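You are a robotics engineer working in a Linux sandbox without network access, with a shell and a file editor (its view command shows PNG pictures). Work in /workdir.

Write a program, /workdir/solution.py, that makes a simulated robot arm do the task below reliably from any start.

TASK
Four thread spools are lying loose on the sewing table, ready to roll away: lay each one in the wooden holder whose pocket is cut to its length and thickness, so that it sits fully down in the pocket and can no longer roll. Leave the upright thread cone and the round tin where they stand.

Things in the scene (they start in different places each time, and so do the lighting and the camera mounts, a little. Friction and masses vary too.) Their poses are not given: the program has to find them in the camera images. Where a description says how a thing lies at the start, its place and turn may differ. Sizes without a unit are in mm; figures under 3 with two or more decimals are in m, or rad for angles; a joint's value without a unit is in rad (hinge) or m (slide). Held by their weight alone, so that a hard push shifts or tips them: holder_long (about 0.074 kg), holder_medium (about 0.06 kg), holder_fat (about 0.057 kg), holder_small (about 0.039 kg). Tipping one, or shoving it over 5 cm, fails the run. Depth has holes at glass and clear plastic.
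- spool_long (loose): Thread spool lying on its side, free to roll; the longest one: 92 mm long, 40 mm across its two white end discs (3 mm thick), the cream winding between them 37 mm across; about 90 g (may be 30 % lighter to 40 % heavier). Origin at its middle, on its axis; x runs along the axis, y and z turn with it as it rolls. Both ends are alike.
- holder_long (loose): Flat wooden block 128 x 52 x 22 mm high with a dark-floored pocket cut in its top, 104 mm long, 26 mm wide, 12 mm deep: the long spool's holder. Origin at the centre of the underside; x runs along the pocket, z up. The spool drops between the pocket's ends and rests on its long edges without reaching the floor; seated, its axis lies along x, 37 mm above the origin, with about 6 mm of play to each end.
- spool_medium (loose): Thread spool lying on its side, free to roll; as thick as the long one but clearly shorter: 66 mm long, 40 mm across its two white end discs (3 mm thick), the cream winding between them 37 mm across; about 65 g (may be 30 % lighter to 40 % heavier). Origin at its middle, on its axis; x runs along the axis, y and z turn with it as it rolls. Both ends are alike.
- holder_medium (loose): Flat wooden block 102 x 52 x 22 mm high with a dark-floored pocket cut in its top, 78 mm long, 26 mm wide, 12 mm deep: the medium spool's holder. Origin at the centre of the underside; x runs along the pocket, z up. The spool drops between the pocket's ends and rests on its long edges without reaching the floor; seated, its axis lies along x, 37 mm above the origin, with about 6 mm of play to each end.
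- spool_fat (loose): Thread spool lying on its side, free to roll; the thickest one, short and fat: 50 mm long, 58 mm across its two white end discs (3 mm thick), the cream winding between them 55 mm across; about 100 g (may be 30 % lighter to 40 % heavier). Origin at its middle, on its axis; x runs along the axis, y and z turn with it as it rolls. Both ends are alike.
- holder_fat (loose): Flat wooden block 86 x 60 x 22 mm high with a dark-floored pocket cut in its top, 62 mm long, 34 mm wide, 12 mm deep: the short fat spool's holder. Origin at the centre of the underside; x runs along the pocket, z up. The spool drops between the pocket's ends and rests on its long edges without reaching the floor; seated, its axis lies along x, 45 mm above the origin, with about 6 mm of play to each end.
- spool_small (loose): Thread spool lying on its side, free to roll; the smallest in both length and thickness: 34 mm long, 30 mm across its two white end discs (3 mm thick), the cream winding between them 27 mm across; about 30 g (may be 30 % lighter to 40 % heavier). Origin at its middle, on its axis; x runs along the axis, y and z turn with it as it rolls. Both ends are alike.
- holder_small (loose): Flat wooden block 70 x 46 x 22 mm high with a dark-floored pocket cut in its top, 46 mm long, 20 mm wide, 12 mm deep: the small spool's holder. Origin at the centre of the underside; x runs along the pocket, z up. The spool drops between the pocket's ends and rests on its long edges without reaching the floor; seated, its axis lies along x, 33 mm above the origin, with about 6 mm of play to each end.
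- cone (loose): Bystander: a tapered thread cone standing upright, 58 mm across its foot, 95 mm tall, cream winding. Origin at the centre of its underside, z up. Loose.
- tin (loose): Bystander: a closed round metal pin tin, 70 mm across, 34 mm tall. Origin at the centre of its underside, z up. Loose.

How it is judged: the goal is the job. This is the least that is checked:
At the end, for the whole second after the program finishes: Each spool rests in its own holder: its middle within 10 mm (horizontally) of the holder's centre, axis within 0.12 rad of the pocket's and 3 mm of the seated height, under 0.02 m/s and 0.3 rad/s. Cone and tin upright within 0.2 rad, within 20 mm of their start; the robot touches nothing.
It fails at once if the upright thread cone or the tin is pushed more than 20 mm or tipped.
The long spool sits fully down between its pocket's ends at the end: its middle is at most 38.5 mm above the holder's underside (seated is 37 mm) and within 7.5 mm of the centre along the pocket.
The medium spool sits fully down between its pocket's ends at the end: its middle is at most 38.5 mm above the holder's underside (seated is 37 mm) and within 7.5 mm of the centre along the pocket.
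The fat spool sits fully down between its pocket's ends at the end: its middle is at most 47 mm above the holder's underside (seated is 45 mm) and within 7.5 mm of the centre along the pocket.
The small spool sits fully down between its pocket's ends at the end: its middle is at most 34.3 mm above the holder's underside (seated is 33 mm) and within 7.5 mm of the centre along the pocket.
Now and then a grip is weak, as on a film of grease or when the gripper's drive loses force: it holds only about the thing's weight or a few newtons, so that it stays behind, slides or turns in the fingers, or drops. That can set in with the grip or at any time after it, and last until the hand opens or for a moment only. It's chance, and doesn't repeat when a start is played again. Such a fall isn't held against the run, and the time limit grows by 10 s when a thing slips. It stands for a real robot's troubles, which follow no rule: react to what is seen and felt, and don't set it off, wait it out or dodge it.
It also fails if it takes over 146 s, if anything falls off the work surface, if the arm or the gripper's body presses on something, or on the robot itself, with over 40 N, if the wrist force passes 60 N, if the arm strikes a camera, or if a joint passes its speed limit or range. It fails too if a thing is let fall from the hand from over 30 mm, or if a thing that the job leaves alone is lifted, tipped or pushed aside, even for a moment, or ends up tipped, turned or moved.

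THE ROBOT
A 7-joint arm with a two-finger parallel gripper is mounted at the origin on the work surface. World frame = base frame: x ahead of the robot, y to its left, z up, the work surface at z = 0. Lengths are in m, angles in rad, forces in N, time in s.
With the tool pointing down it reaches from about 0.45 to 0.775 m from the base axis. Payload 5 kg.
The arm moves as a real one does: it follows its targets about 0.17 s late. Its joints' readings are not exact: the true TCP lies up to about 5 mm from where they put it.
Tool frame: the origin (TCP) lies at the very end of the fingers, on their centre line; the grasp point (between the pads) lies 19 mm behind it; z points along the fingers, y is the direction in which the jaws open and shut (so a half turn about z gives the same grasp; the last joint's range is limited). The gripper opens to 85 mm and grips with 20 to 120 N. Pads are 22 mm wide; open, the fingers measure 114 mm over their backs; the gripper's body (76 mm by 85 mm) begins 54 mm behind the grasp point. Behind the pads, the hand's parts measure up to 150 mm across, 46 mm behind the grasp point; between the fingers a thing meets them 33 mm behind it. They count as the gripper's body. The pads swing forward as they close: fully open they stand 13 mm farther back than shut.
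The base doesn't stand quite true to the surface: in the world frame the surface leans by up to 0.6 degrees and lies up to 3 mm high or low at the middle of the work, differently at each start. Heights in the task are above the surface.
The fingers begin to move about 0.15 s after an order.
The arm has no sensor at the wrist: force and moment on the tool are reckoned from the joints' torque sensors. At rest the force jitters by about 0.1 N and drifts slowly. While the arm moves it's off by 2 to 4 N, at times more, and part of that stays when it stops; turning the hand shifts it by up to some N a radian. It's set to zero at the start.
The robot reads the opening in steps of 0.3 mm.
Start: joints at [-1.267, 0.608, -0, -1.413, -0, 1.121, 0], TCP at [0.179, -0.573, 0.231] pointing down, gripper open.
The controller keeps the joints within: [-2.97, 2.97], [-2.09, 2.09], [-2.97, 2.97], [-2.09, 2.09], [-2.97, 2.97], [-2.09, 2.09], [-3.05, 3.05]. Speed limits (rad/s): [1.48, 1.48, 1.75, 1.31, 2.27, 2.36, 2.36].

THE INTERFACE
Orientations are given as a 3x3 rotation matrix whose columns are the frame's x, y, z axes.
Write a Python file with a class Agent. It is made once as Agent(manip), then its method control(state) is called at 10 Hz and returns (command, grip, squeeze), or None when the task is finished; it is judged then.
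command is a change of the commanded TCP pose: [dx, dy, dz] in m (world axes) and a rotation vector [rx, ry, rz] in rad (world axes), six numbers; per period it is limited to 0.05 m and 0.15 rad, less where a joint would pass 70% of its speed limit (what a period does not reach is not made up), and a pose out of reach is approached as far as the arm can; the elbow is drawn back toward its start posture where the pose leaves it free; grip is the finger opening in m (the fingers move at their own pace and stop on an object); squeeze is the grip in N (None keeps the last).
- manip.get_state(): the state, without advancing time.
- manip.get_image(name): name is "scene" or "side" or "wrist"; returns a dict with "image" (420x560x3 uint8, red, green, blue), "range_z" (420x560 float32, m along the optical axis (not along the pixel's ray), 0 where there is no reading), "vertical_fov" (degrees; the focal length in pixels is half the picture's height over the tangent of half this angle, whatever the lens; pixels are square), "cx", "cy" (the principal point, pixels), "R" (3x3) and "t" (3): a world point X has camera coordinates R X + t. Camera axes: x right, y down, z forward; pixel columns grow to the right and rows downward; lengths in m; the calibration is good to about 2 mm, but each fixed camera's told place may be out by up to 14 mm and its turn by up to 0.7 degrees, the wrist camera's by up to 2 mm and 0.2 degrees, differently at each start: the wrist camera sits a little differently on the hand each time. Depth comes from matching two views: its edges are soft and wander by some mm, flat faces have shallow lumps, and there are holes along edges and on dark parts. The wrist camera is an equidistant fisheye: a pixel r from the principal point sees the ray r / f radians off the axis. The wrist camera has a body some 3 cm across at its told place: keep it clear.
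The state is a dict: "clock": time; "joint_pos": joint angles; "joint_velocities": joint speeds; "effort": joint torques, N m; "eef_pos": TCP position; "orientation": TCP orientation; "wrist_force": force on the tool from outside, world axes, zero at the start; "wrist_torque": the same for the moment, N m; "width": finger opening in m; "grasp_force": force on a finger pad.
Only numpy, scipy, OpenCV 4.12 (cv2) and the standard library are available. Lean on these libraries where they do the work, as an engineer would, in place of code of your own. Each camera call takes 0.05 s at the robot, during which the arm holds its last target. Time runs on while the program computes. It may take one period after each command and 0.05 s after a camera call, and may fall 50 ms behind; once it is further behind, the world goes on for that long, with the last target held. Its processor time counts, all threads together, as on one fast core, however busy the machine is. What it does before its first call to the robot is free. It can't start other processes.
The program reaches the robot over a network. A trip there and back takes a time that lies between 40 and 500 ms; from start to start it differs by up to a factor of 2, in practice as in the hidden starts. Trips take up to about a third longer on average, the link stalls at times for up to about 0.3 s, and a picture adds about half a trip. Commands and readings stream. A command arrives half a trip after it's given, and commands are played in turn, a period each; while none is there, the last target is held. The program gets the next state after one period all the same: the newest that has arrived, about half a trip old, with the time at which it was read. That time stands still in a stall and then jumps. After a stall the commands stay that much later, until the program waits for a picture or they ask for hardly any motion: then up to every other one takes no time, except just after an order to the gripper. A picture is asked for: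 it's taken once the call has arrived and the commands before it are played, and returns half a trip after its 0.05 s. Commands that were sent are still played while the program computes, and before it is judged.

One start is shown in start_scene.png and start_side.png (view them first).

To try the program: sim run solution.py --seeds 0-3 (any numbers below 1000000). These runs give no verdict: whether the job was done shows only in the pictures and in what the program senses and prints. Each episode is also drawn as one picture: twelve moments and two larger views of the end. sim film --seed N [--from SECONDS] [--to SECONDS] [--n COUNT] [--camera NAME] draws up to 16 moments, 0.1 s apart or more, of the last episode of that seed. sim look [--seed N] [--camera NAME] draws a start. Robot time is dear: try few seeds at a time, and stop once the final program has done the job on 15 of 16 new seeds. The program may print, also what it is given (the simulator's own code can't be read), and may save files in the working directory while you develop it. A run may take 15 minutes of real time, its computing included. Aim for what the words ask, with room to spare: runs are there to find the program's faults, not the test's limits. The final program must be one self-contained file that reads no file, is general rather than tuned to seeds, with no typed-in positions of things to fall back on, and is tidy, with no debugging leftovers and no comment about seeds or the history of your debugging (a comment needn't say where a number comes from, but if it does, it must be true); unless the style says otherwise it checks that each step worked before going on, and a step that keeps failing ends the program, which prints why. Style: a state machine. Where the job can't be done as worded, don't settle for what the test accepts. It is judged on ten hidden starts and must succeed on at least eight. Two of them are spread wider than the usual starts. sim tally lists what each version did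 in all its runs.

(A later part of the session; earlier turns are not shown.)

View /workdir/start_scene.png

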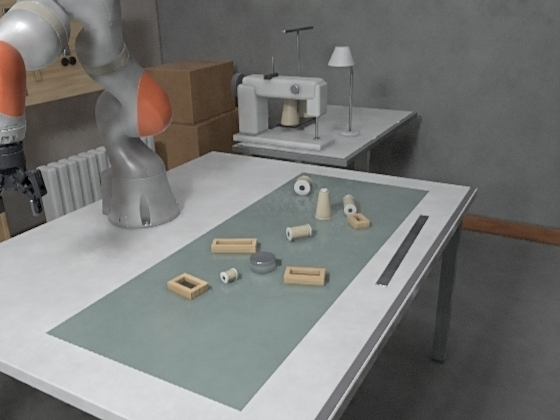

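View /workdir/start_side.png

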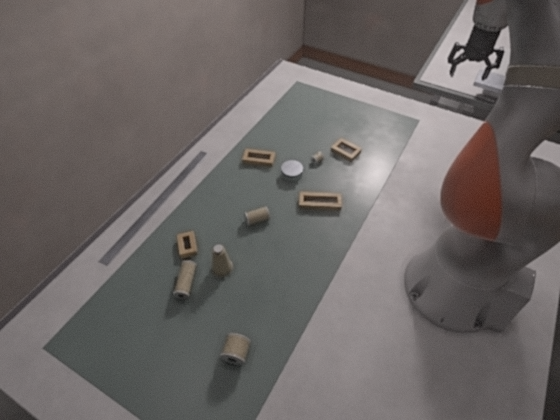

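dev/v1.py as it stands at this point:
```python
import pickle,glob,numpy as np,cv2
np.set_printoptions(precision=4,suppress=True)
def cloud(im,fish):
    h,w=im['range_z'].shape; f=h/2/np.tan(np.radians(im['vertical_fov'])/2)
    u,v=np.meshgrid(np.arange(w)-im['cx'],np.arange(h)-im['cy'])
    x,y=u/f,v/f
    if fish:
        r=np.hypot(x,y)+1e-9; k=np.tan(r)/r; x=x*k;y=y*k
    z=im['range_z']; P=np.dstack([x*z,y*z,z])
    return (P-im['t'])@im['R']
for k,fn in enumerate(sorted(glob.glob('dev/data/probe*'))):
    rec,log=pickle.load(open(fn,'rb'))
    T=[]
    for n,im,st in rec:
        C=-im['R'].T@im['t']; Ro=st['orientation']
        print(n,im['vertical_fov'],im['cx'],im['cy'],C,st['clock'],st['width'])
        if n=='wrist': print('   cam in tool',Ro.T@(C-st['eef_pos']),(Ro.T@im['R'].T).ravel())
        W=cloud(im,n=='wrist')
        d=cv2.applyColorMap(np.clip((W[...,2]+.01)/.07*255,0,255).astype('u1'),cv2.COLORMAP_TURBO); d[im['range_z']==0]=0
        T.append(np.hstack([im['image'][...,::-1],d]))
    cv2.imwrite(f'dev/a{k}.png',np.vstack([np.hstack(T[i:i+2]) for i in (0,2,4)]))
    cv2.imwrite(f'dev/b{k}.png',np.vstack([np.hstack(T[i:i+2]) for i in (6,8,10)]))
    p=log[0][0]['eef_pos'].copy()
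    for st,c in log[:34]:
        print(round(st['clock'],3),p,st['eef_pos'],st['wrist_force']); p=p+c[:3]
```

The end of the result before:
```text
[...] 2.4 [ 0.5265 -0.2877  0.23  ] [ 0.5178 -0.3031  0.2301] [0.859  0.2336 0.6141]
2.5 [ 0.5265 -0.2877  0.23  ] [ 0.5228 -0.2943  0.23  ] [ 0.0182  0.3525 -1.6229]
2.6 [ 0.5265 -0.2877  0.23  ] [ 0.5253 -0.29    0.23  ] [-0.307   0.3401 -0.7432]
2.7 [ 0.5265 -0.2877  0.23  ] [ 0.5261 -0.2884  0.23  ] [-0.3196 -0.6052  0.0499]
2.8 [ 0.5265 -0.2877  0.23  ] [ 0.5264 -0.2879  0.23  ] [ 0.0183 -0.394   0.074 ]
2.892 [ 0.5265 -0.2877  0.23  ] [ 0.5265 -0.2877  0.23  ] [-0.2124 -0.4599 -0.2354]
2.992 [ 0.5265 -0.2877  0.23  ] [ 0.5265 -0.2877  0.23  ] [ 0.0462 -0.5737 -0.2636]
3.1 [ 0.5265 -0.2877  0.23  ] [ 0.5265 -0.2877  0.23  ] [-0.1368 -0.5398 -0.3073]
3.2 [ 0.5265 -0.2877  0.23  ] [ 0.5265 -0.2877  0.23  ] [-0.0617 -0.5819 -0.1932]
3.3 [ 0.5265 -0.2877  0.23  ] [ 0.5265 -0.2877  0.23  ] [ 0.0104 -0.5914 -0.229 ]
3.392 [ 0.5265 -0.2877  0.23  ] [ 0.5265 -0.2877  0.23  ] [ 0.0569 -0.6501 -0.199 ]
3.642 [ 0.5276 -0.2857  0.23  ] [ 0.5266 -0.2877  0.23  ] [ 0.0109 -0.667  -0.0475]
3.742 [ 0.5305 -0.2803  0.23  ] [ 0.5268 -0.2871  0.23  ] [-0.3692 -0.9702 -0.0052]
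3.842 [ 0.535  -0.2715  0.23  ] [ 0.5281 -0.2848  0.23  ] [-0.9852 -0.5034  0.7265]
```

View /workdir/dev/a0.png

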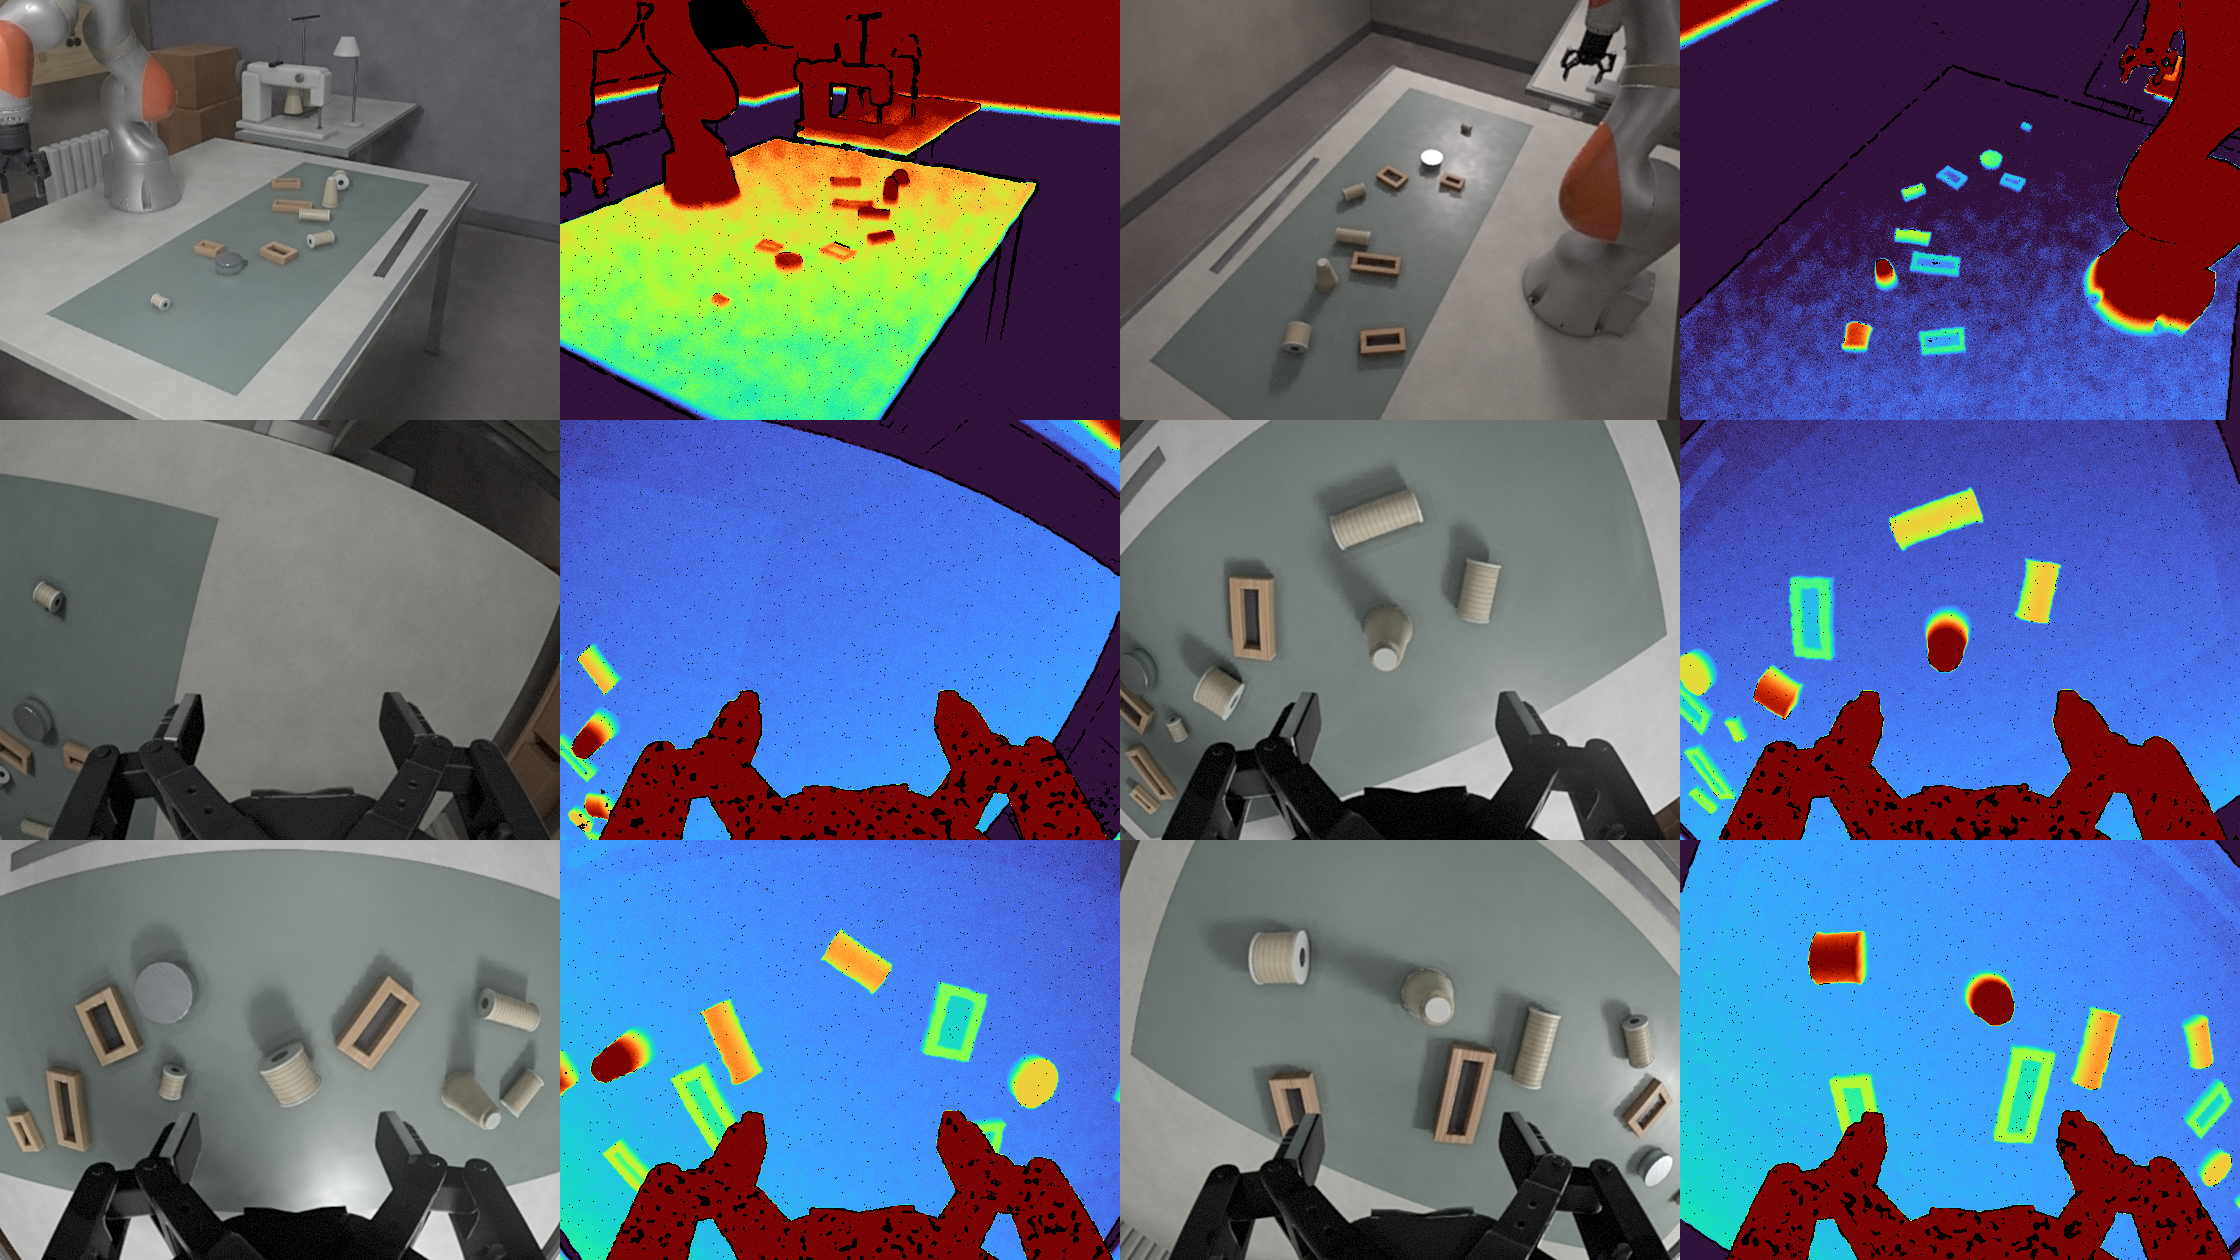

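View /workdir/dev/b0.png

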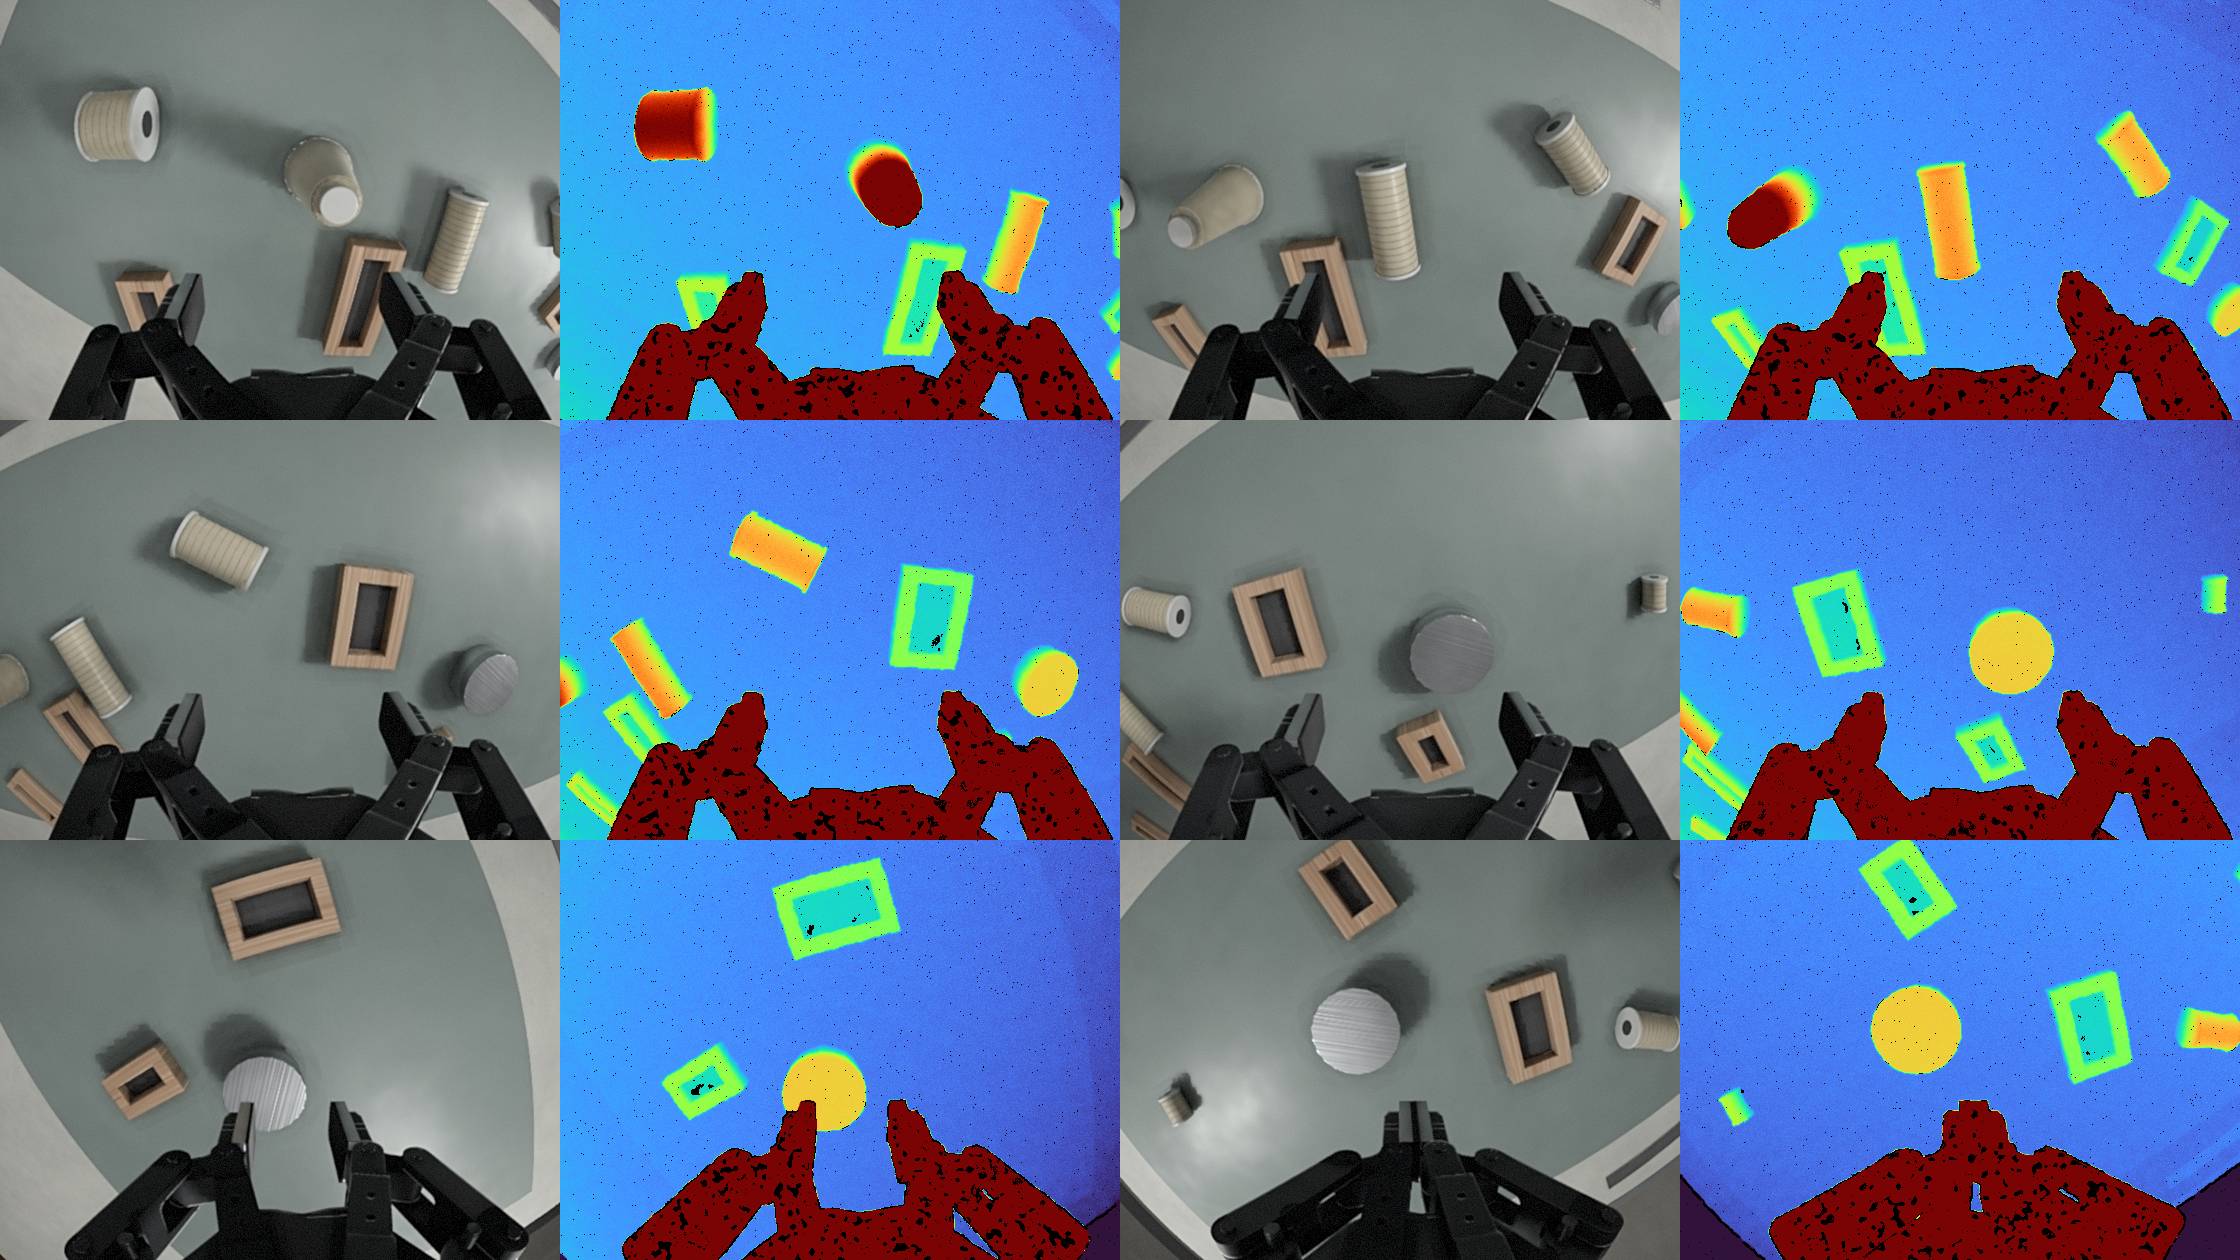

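```bash
cd /workdir; rm dev/data/probe_179837.pkl; cat > dev/v2.py <<'E'
import pickle,glob,numpy as np,cv2
np.set_printoptions(precision=4,suppress=True,linewidth=200)
exec(open('dev/v1.py').read().split('for k,fn')[0])
rec,log=pickle.load(open(glob.glob('dev/data/probe*')[0],'rb'))
T=[];H=np.zeros((800,1000,3),'u1')
for k,(n,im,st) in enumerate(rec):
    W=cloud(im,n=='wrist'); C=-im['R'].T@im['t']
    ok=(im['range_z']>0)&(abs(W[...,2])<.04)&(np.hypot(*(W[...,:2]-C[:2]).transpose(2,0,1))<(.25 if n=='wrist' else 2))
    P=W[ok]; A=np.c_[P[:,:2]-C[:2],np.ones(len(P))]; w=np.ones(len(P),bool)
    for t in (.01,.005,.003,.002,.002):
        c=np.linalg.lstsq(A[w],P[w,2],rcond=None)[0]; w=abs(A@c-P[:,2])<t
    print(n,C,c,np.std((A@c-P[:,2])[w]))
    h=W[...,2]-(W[...,:2]-C[:2])@c[:2]-c[2]
    d=cv2.applyColorMap(np.clip((h+.004)/.008*255,0,255).astype('u1'),cv2.COLORMAP_TURBO); d[im['range_z']==0]=0
    T.append(d)
    if k in(9,10,11):
        Q=(W[im['range_z']>0]-st['eef_pos'])@st['orientation']; Q=Q[(Q[:,2]<.02)&(abs(Q[:,1])<.09)]
        col=[(255,80,80),(80,255,80),(80,80,255)][k-9]
        H[np.clip((Q[:,2]*5000+700).astype(int),0,799),(Q[:,1]*5000+500).astype(int)]=col
        for z in np.arange(0,-.1,-.008):
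            q=Q[(abs(Q[:,2]-z)<.002)]
            if len(q)>5: print('  w',st['width'],'z',round(z,3),'y',np.percentile(q[:,1],[.5,99.5]),'xmax',np.percentile(q[:,0],[50,98]))
    if k==7: np.save('dev/h.npy',h); cv2.imwrite('dev/c.png',im['image'][...,::-1])
for i in range(0,1000,50): H[:,i]|=50
for i in range(0,800,50): H[i]|=50
cv2.imwrite('dev/hand.png',H)
cv2.imwrite('dev/a.png',np.vstack([np.hstack(T[i:i+3]) for i in (3,6,9)]))
E
python3 dev/v2.py
```

View /workdir/dev/a.png

View /workdir/dev/hand.png

```text
scene [ 1.2594 -1.2769  0.6818] [ 0.0018  0.0192 -0.0156] 0.0010816480450545583
side [0.151  0.6778 0.9573] [0.0111 0.0122 0.0022] 0.0010848614121808887
wrist [ 0.212  -0.6491  0.3741] [ 0.0006  0.0155 -0.0098] 0.0007972300771218576
wrist [ 0.6031 -0.3202  0.3728] [-0.0056  0.0111 -0.0062] 0.0007724501420472851
wrist [0.6828 0.0081 0.3728] [-0.0073  0.0072 -0.0039] 0.0007806070051883964
wrist [0.5953 0.3345 0.3728] [-0.006   0.0032 -0.0017] 0.0007695032609808906
wrist [0.5953 0.3345 0.2728] [-0.0055  0.0028 -0.0014] 0.0006998033365986098
wrist [0.6676 0.1436 0.2728] [-0.0066  0.005  -0.0026] 0.0007097531568564451
wrist [ 0.6802 -0.0601  0.2728] [-0.0067  0.0072 -0.004 ] 0.0007078850767071941
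wrist [ 0.6321 -0.2584  0.2728] [-0.0061  0.0097 -0.0054] 0.0007072852557738325
  w 0.085008 z 0.0 y [-0.0688  0.0632] xmax [-0.0133 -0.0056]
  w 0.085008 z -0.008 y [-0.0822  0.0522] xmax [0.0002 0.0039]
  w 0.085008 z -0.016 y [-0.0661  0.0703] xmax [0.0012 0.0084]
  w 0.085008 z -0.024 y [-0.064   0.0584] xmax [0.005  0.0092]
  w 0.085008 z -0.032 y [-0.0795  0.0696] xmax [0.0048 0.0093]
  w 0.085008 z -0.04 y [-0.0759  0.068 ] xmax [0.0048 0.0097]
  w 0.085008 z -0.048 y [-0.0784  0.079 ] xmax [0.0059 0.0095]
  w 0.085008 z -0.056 y [-0.0787  0.0813] xmax [0.0095 0.0116]
  w 0.085008 z -0.064 y [-0.0766  0.0744] xmax [0.0064 0.0115]
  w 0.085008 z -0.072 y [-0.0742  0.0722] xmax [0.0083 0.015 ]
  w 0.085008 z -0.08 y [-0.0727  0.0695] xmax [0.0093 0.0156]
  w 0.085008 z -0.088 y [-0.072   0.0685] xmax [0.0097 0.0158]
  w 0.085008 z -0.096 y [-0.0711  0.0688] xmax [0.0148 0.0183]
wrist [ 0.583  -0.1562  0.2728] [-0.0044  0.0099 -0.0041] 0.0007051849360201098
  w 0.03703 z 0.0 y [-0.0707  0.0469] xmax [-0.0007  0.0066]
  w 0.03703 z -0.008 y [-0.0746  0.065 ] xmax [0.0052 0.0094]
  w 0.03703 z -0.016 y [-0.047   0.0382] xmax [0.0059 0.0094]
  w 0.03703 z -0.024 y [-0.0495  0.0475] xmax [0.0055 0.0095]
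  w 0.03703 z -0.032 y [-0.0668  0.0415] xmax [0.0058 0.0095]
  w 0.03703 z -0.04 y [-0.0569  0.0503] xmax [0.0045 0.0099]
  w 0.03703 z -0.048 y [-0.0584  0.0577] xmax [0.0097 0.0116]
  w 0.03703 z -0.056 y [-0.0529  0.0507] xmax [0.0027 0.0107]
  w 0.03703 z -0.064 y [-0.063   0.0557] xmax [0.0087 0.0142]
  w 0.03703 z -0.072 y [-0.0642  0.0571] xmax [0.0097 0.0157]
  w 0.03703 z -0.08 y [-0.0616  0.0607] xmax [0.0091 0.0156]
  w 0.03703 z -0.088 y [-0.0655  0.0631] xmax [0.0095 0.0157]
  w 0.03703 z -0.096 y [-0.069   0.0646] xmax [0.0112 0.0184]
wrist [ 0.4775 -0.1979  0.2728] [-0.0037  0.0123 -0.004 ] 0.0007109597791628255
  w 0.0 z 0.0 y [-0.0617  0.0811] xmax [-0.0017  0.0061]
  w 0.0 z -0.008 y [-0.0358  0.04  ] xmax [0.0083 0.0093]
  w 0.0 z -0.016 y [-0.0342  0.0146] xmax [0.0084 0.0096]
  w 0.0 z -0.024 y [-0.0473  0.0413] xmax [0.0081 0.0095]
  w 0.0 z -0.032 y [-0.0462  0.0262] xmax [0.0086 0.0096]
  w 0.0 z -0.04 y [-0.0532  0.0599] xmax [0.0061 0.0106]
  w 0.0 z -0.048 y [-0.0399  0.0385] xmax [0.0095 0.0117]
  w 0.0 z -0.056 y [-0.0421  0.0464] xmax [0.0045 0.0106]
  w 0.0 z -0.064 y [-0.0532  0.0508] xmax [0.0096 0.0145]
  w 0.0 z -0.072 y [-0.053   0.0513] xmax [0.0095 0.0155]
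  w 0.0 z -0.08 y [-0.0586  0.057 ] xmax [0.0097 0.0157]
  w 0.0 z -0.088 y [-0.0628  0.0597] xmax [0.0091 0.0156]
  w 0.0 z -0.096 y [-0.0577  0.0545] xmax [0.0168 0.0184]
```

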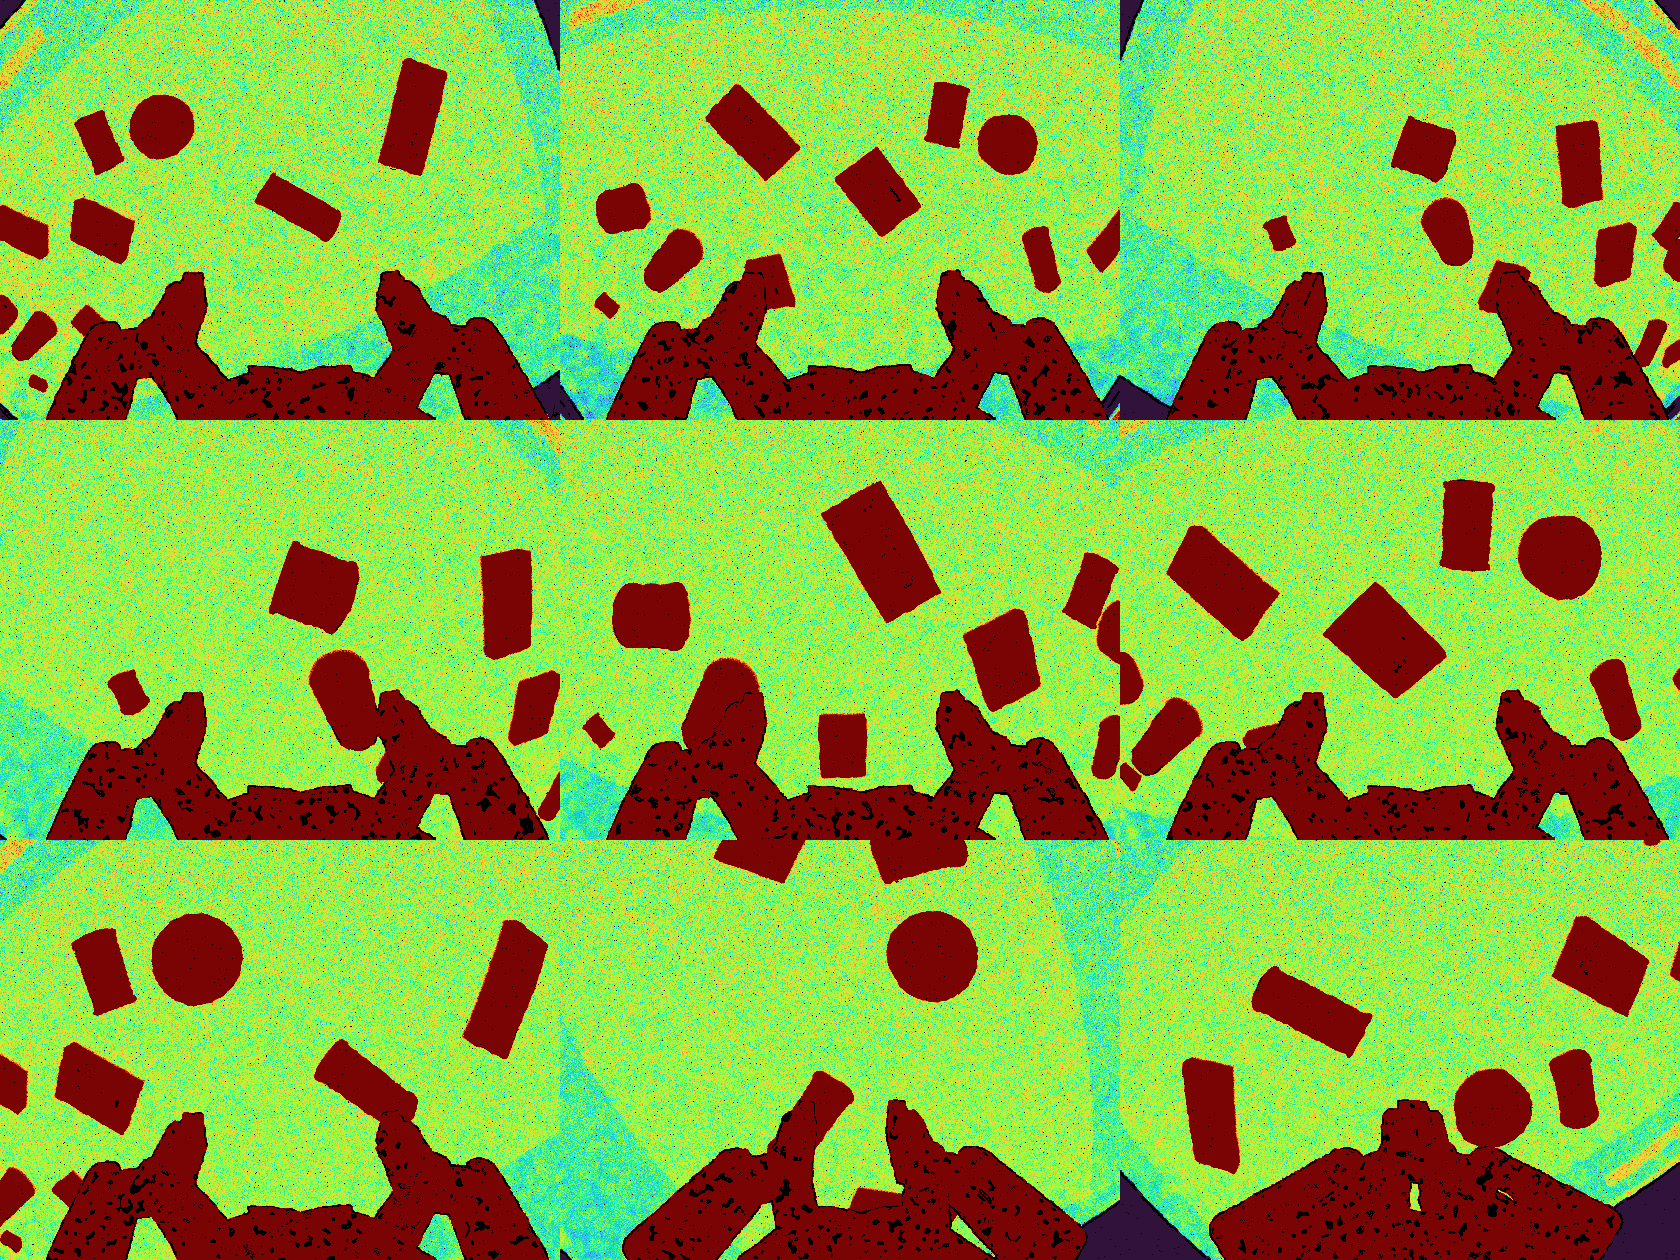

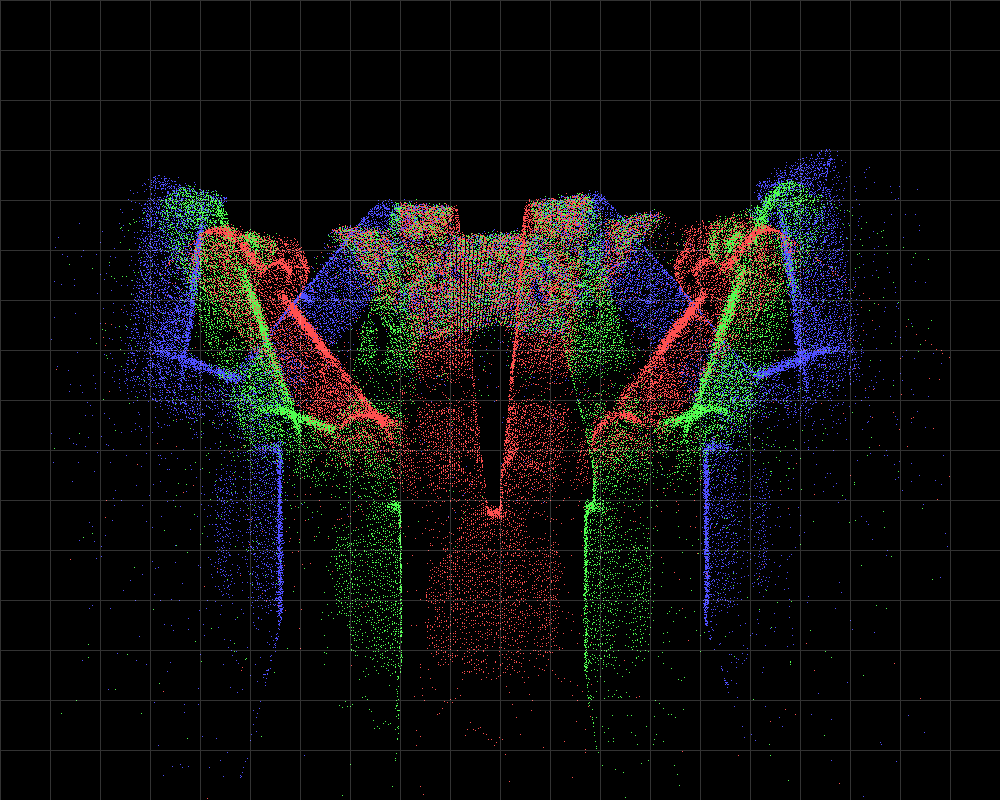

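```bash
cd /workdir; cat > dev/v3.py <<'E'
import numpy as np,cv2
np.set_printoptions(precision=0,suppress=True,linewidth=250)
h=np.load('dev/h.npy'); c=cv2.imread('dev/c.png')
d=cv2.applyColorMap(np.clip(h/.06*255,0,255).astype('u1'),cv2.COLORMAP_TURBO)
up=lambda a:cv2.resize(a[40:370,30:520],None,fx=3,fy=3,interpolation=cv2.INTER_NEAREST)
C=up(c);D=up(d); e=cv2.Canny(cv2.resize(c[40:370,30:520],None,fx=3,fy=3,interpolation=cv2.INTER_CUBIC),15,35); D[e>0]=255
cv2.imwrite('dev/a.png',np.vstack([C,D]))
print(h[130,265:370]*1000); print(h[195,40:140]*1000); print(h[280:365,283]*1000)
E
python3 dev/v3.py
```

View /workdir/dev/a.png

```text
[ -1.  -1.  -0.   1.  -1.  -1.   1.  -1.   1.   1.   1.   0.   0.   1.   0.  -1.  -1.   3.  15.  21.  21.  22.  21.  21. 275.  21.  23.  23.  21.  23.  21.  21.  22.  22.  22.  21.  21.  19.  12.  10.  10.   9.   9.  10.  10.  10.   9.   9.   9.
  10.  11.  10.  11.  10.  10.  12.   9.   9.  10.  10.   8.  10.   9.   9.  10.   9.  10.   9.  10.  10.  10.   9.  10.  12.  17.  20.  21.  22.  22.  21.  21.  22.  20.  21.  20.  21.  20.  21.  20.  21.  22.  20.  21.  20.  12.   2.   0.   1.
  -0.  -0.   0.   1.  -1.   0.  -0.]
[ -1.   0.   1.   1.   0.   0.   0.  -0.   0.  -1.   0.   0.   3.  22.  44.  54.  54.  55.  54.  54.  54.  54.  54.  55.  54.  54.  54.  54.  56.  54.  55.  53.  55.  54.  55.  54.  54.  54.  54.  55.  54.  54.  54.  54. 275.  54.  54.  55.  55.
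  54.  56.  55.  55.  53.  55.  54.  54.  54.  55.  56.  56.  55.  55.  53.  53.  50.  48.  46.  43.  42.  42.  39.  38.  36.  34.  33.  31.  29.  26.  25.  23.  23.  20.  17.  16.  12.  11.   8.   7.   5.   2.   1.  -0.  -1.   1.   1.   1.  -0.
   0.   0.]
[-0. -0.  1. -1.  1.  0.  0. -0.  0.  0.  0. -0. -0.  2.  3.  6.  6.  9.  9. 12. 13. 16. 18. 20. 20. 21. 20. 20. 21. 21. 20. 21. 21. 21. 17. 11. 10. 10. 10. 10. 11. 10.  9. 10. 10. 10.  9.  9. 10. 10. 10. 10. 10.  9. 10.  9. 10. 10.  9.  9. 10. 10.
 12. 13. 14. 16. 18. 19. 20. 20. 21. 21. 21. 21. 20. 22. 19.  8.  1. -1.  0. -0. -1.  0. -1.]
```

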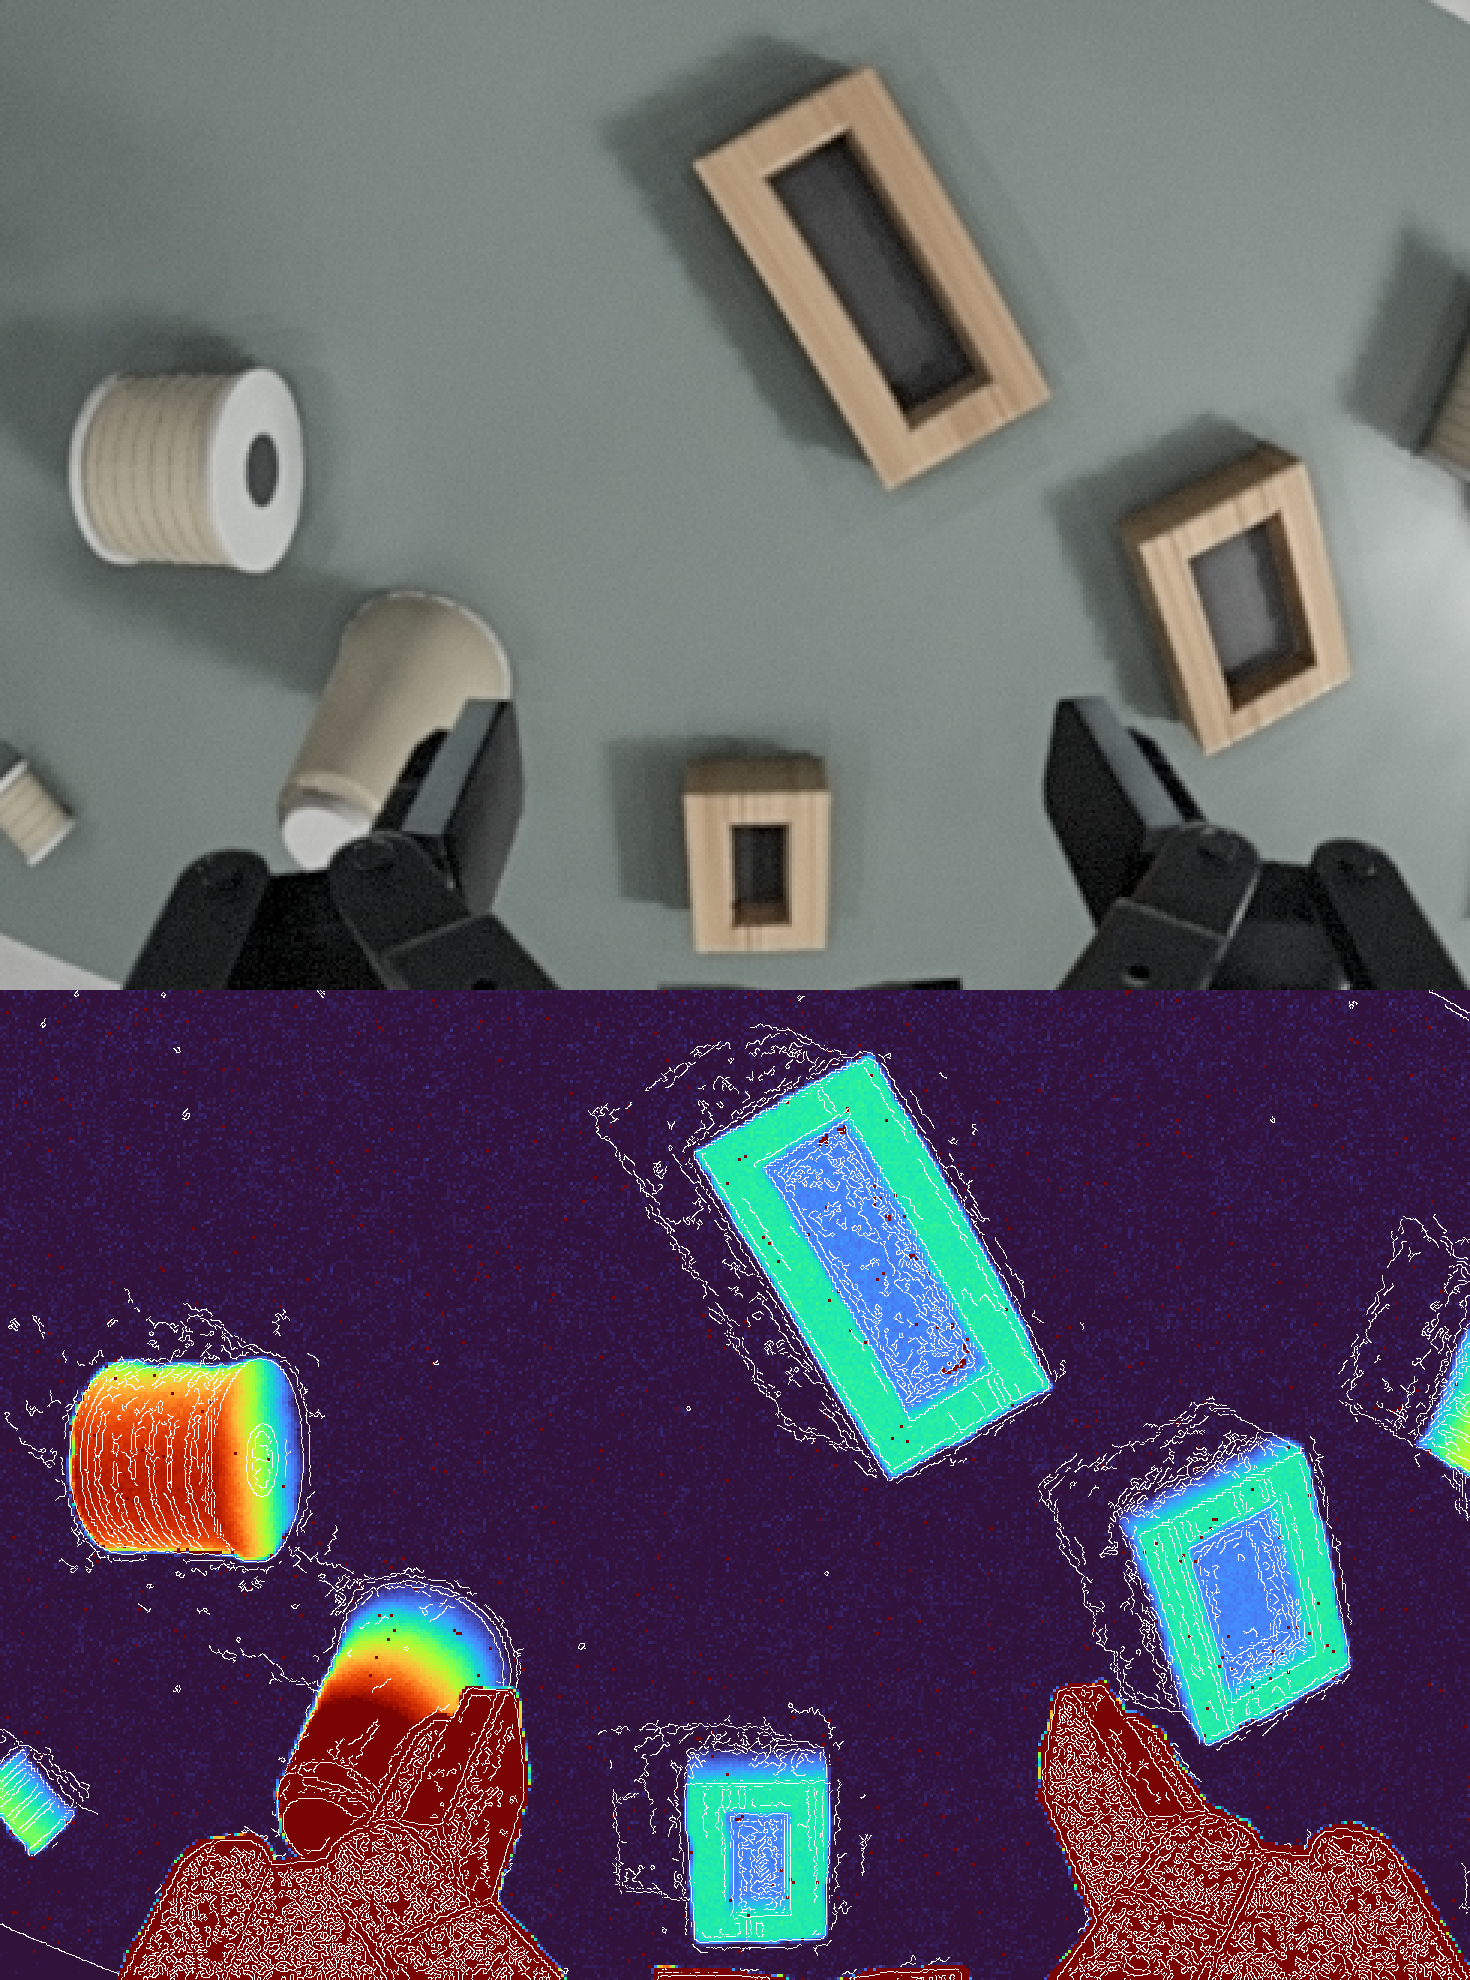

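```bash
cd /workdir; cat > dev/v4.py <<'E'
import pickle,glob,numpy as np,cv2
exec(open('dev/v1.py').read().split('for k,fn')[0])
rec,log=pickle.load(open(glob.glob('dev/data/probe*')[0],'rb'))
for k in (5,6):
    n,im,st=rec[k]; W=cloud(im,True); P=W[im['range_z']>0]; P[:,2]+=.0017
    z=im['range_z']; g=(cv2.dilate(z,np.ones((3,3)))-cv2.erode(z,np.ones((3,3))))[z>0]; P=P[g<.012]
    top=P[(P[:,2]>.092)&(P[:,2]<.1)]; c=np.median(top[:,:2],0); print(c,np.median(top[:,2]))
    r=np.hypot(*(P[:,:2]-c).T)
    for h in np.arange(.004,.098,.006):
        s=(abs(P[:,2]-h)<.0015)&(r<.04)
        if s.sum(): print(round(h,3),s.sum(),np.percentile(r[s],[10,50,90]))
E
python3 dev/v4.py
```

```text
[0.4994 0.2163] 0.09482827279391895
0.004 131 [0.0261 0.0273 0.0292]
0.01 45 [0.0248 0.0252 0.0262]
0.016 52 [0.0238 0.0243 0.0253]
0.022 40 [0.0231 0.0236 0.0242]
0.028 45 [0.0222 0.0226 0.0233]
0.034 42 [0.0214 0.0219 0.0224]
0.04 35 [0.0206 0.0211 0.0215]
0.046 49 [0.0197 0.0204 0.0208]
0.052 37 [0.0188 0.0196 0.02  ]
0.058 53 [0.0179 0.0185 0.0191]
0.064 49 [0.0167 0.0176 0.0184]
0.07 44 [0.016  0.0168 0.0175]
0.076 55 [0.0155 0.016  0.0166]
0.082 54 [0.0145 0.0151 0.0156]
0.088 186 [0.0104 0.0127 0.0145]
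0.094 286 [0.0033 0.0077 0.0104]
[0.5004 0.2174] 0.09513325529416648
0.004 251 [0.0245 0.0263 0.0281]
0.01 105 [0.0227 0.0236 0.0249]
0.016 108 [0.0219 0.0227 0.024 ]
0.022 101 [0.0209 0.022  0.0234]
0.028 97 [0.0205 0.0214 0.0229]
0.034 105 [0.02   0.0208 0.0219]
0.04 116 [0.0193 0.0198 0.0207]
0.046 111 [0.0181 0.0189 0.0201]
0.052 115 [0.0171 0.018  0.0191]
0.058 116 [0.0165 0.0174 0.0184]
0.064 123 [0.016  0.0166 0.0176]
0.07 118 [0.015  0.0159 0.017 ]
0.076 108 [0.0143 0.0151 0.0162]
0.082 128 [0.0134 0.0143 0.0152]
0.088 376 [0.0088 0.0119 0.014 ]
0.094 394 [0.0036 0.0081 0.0107]
```

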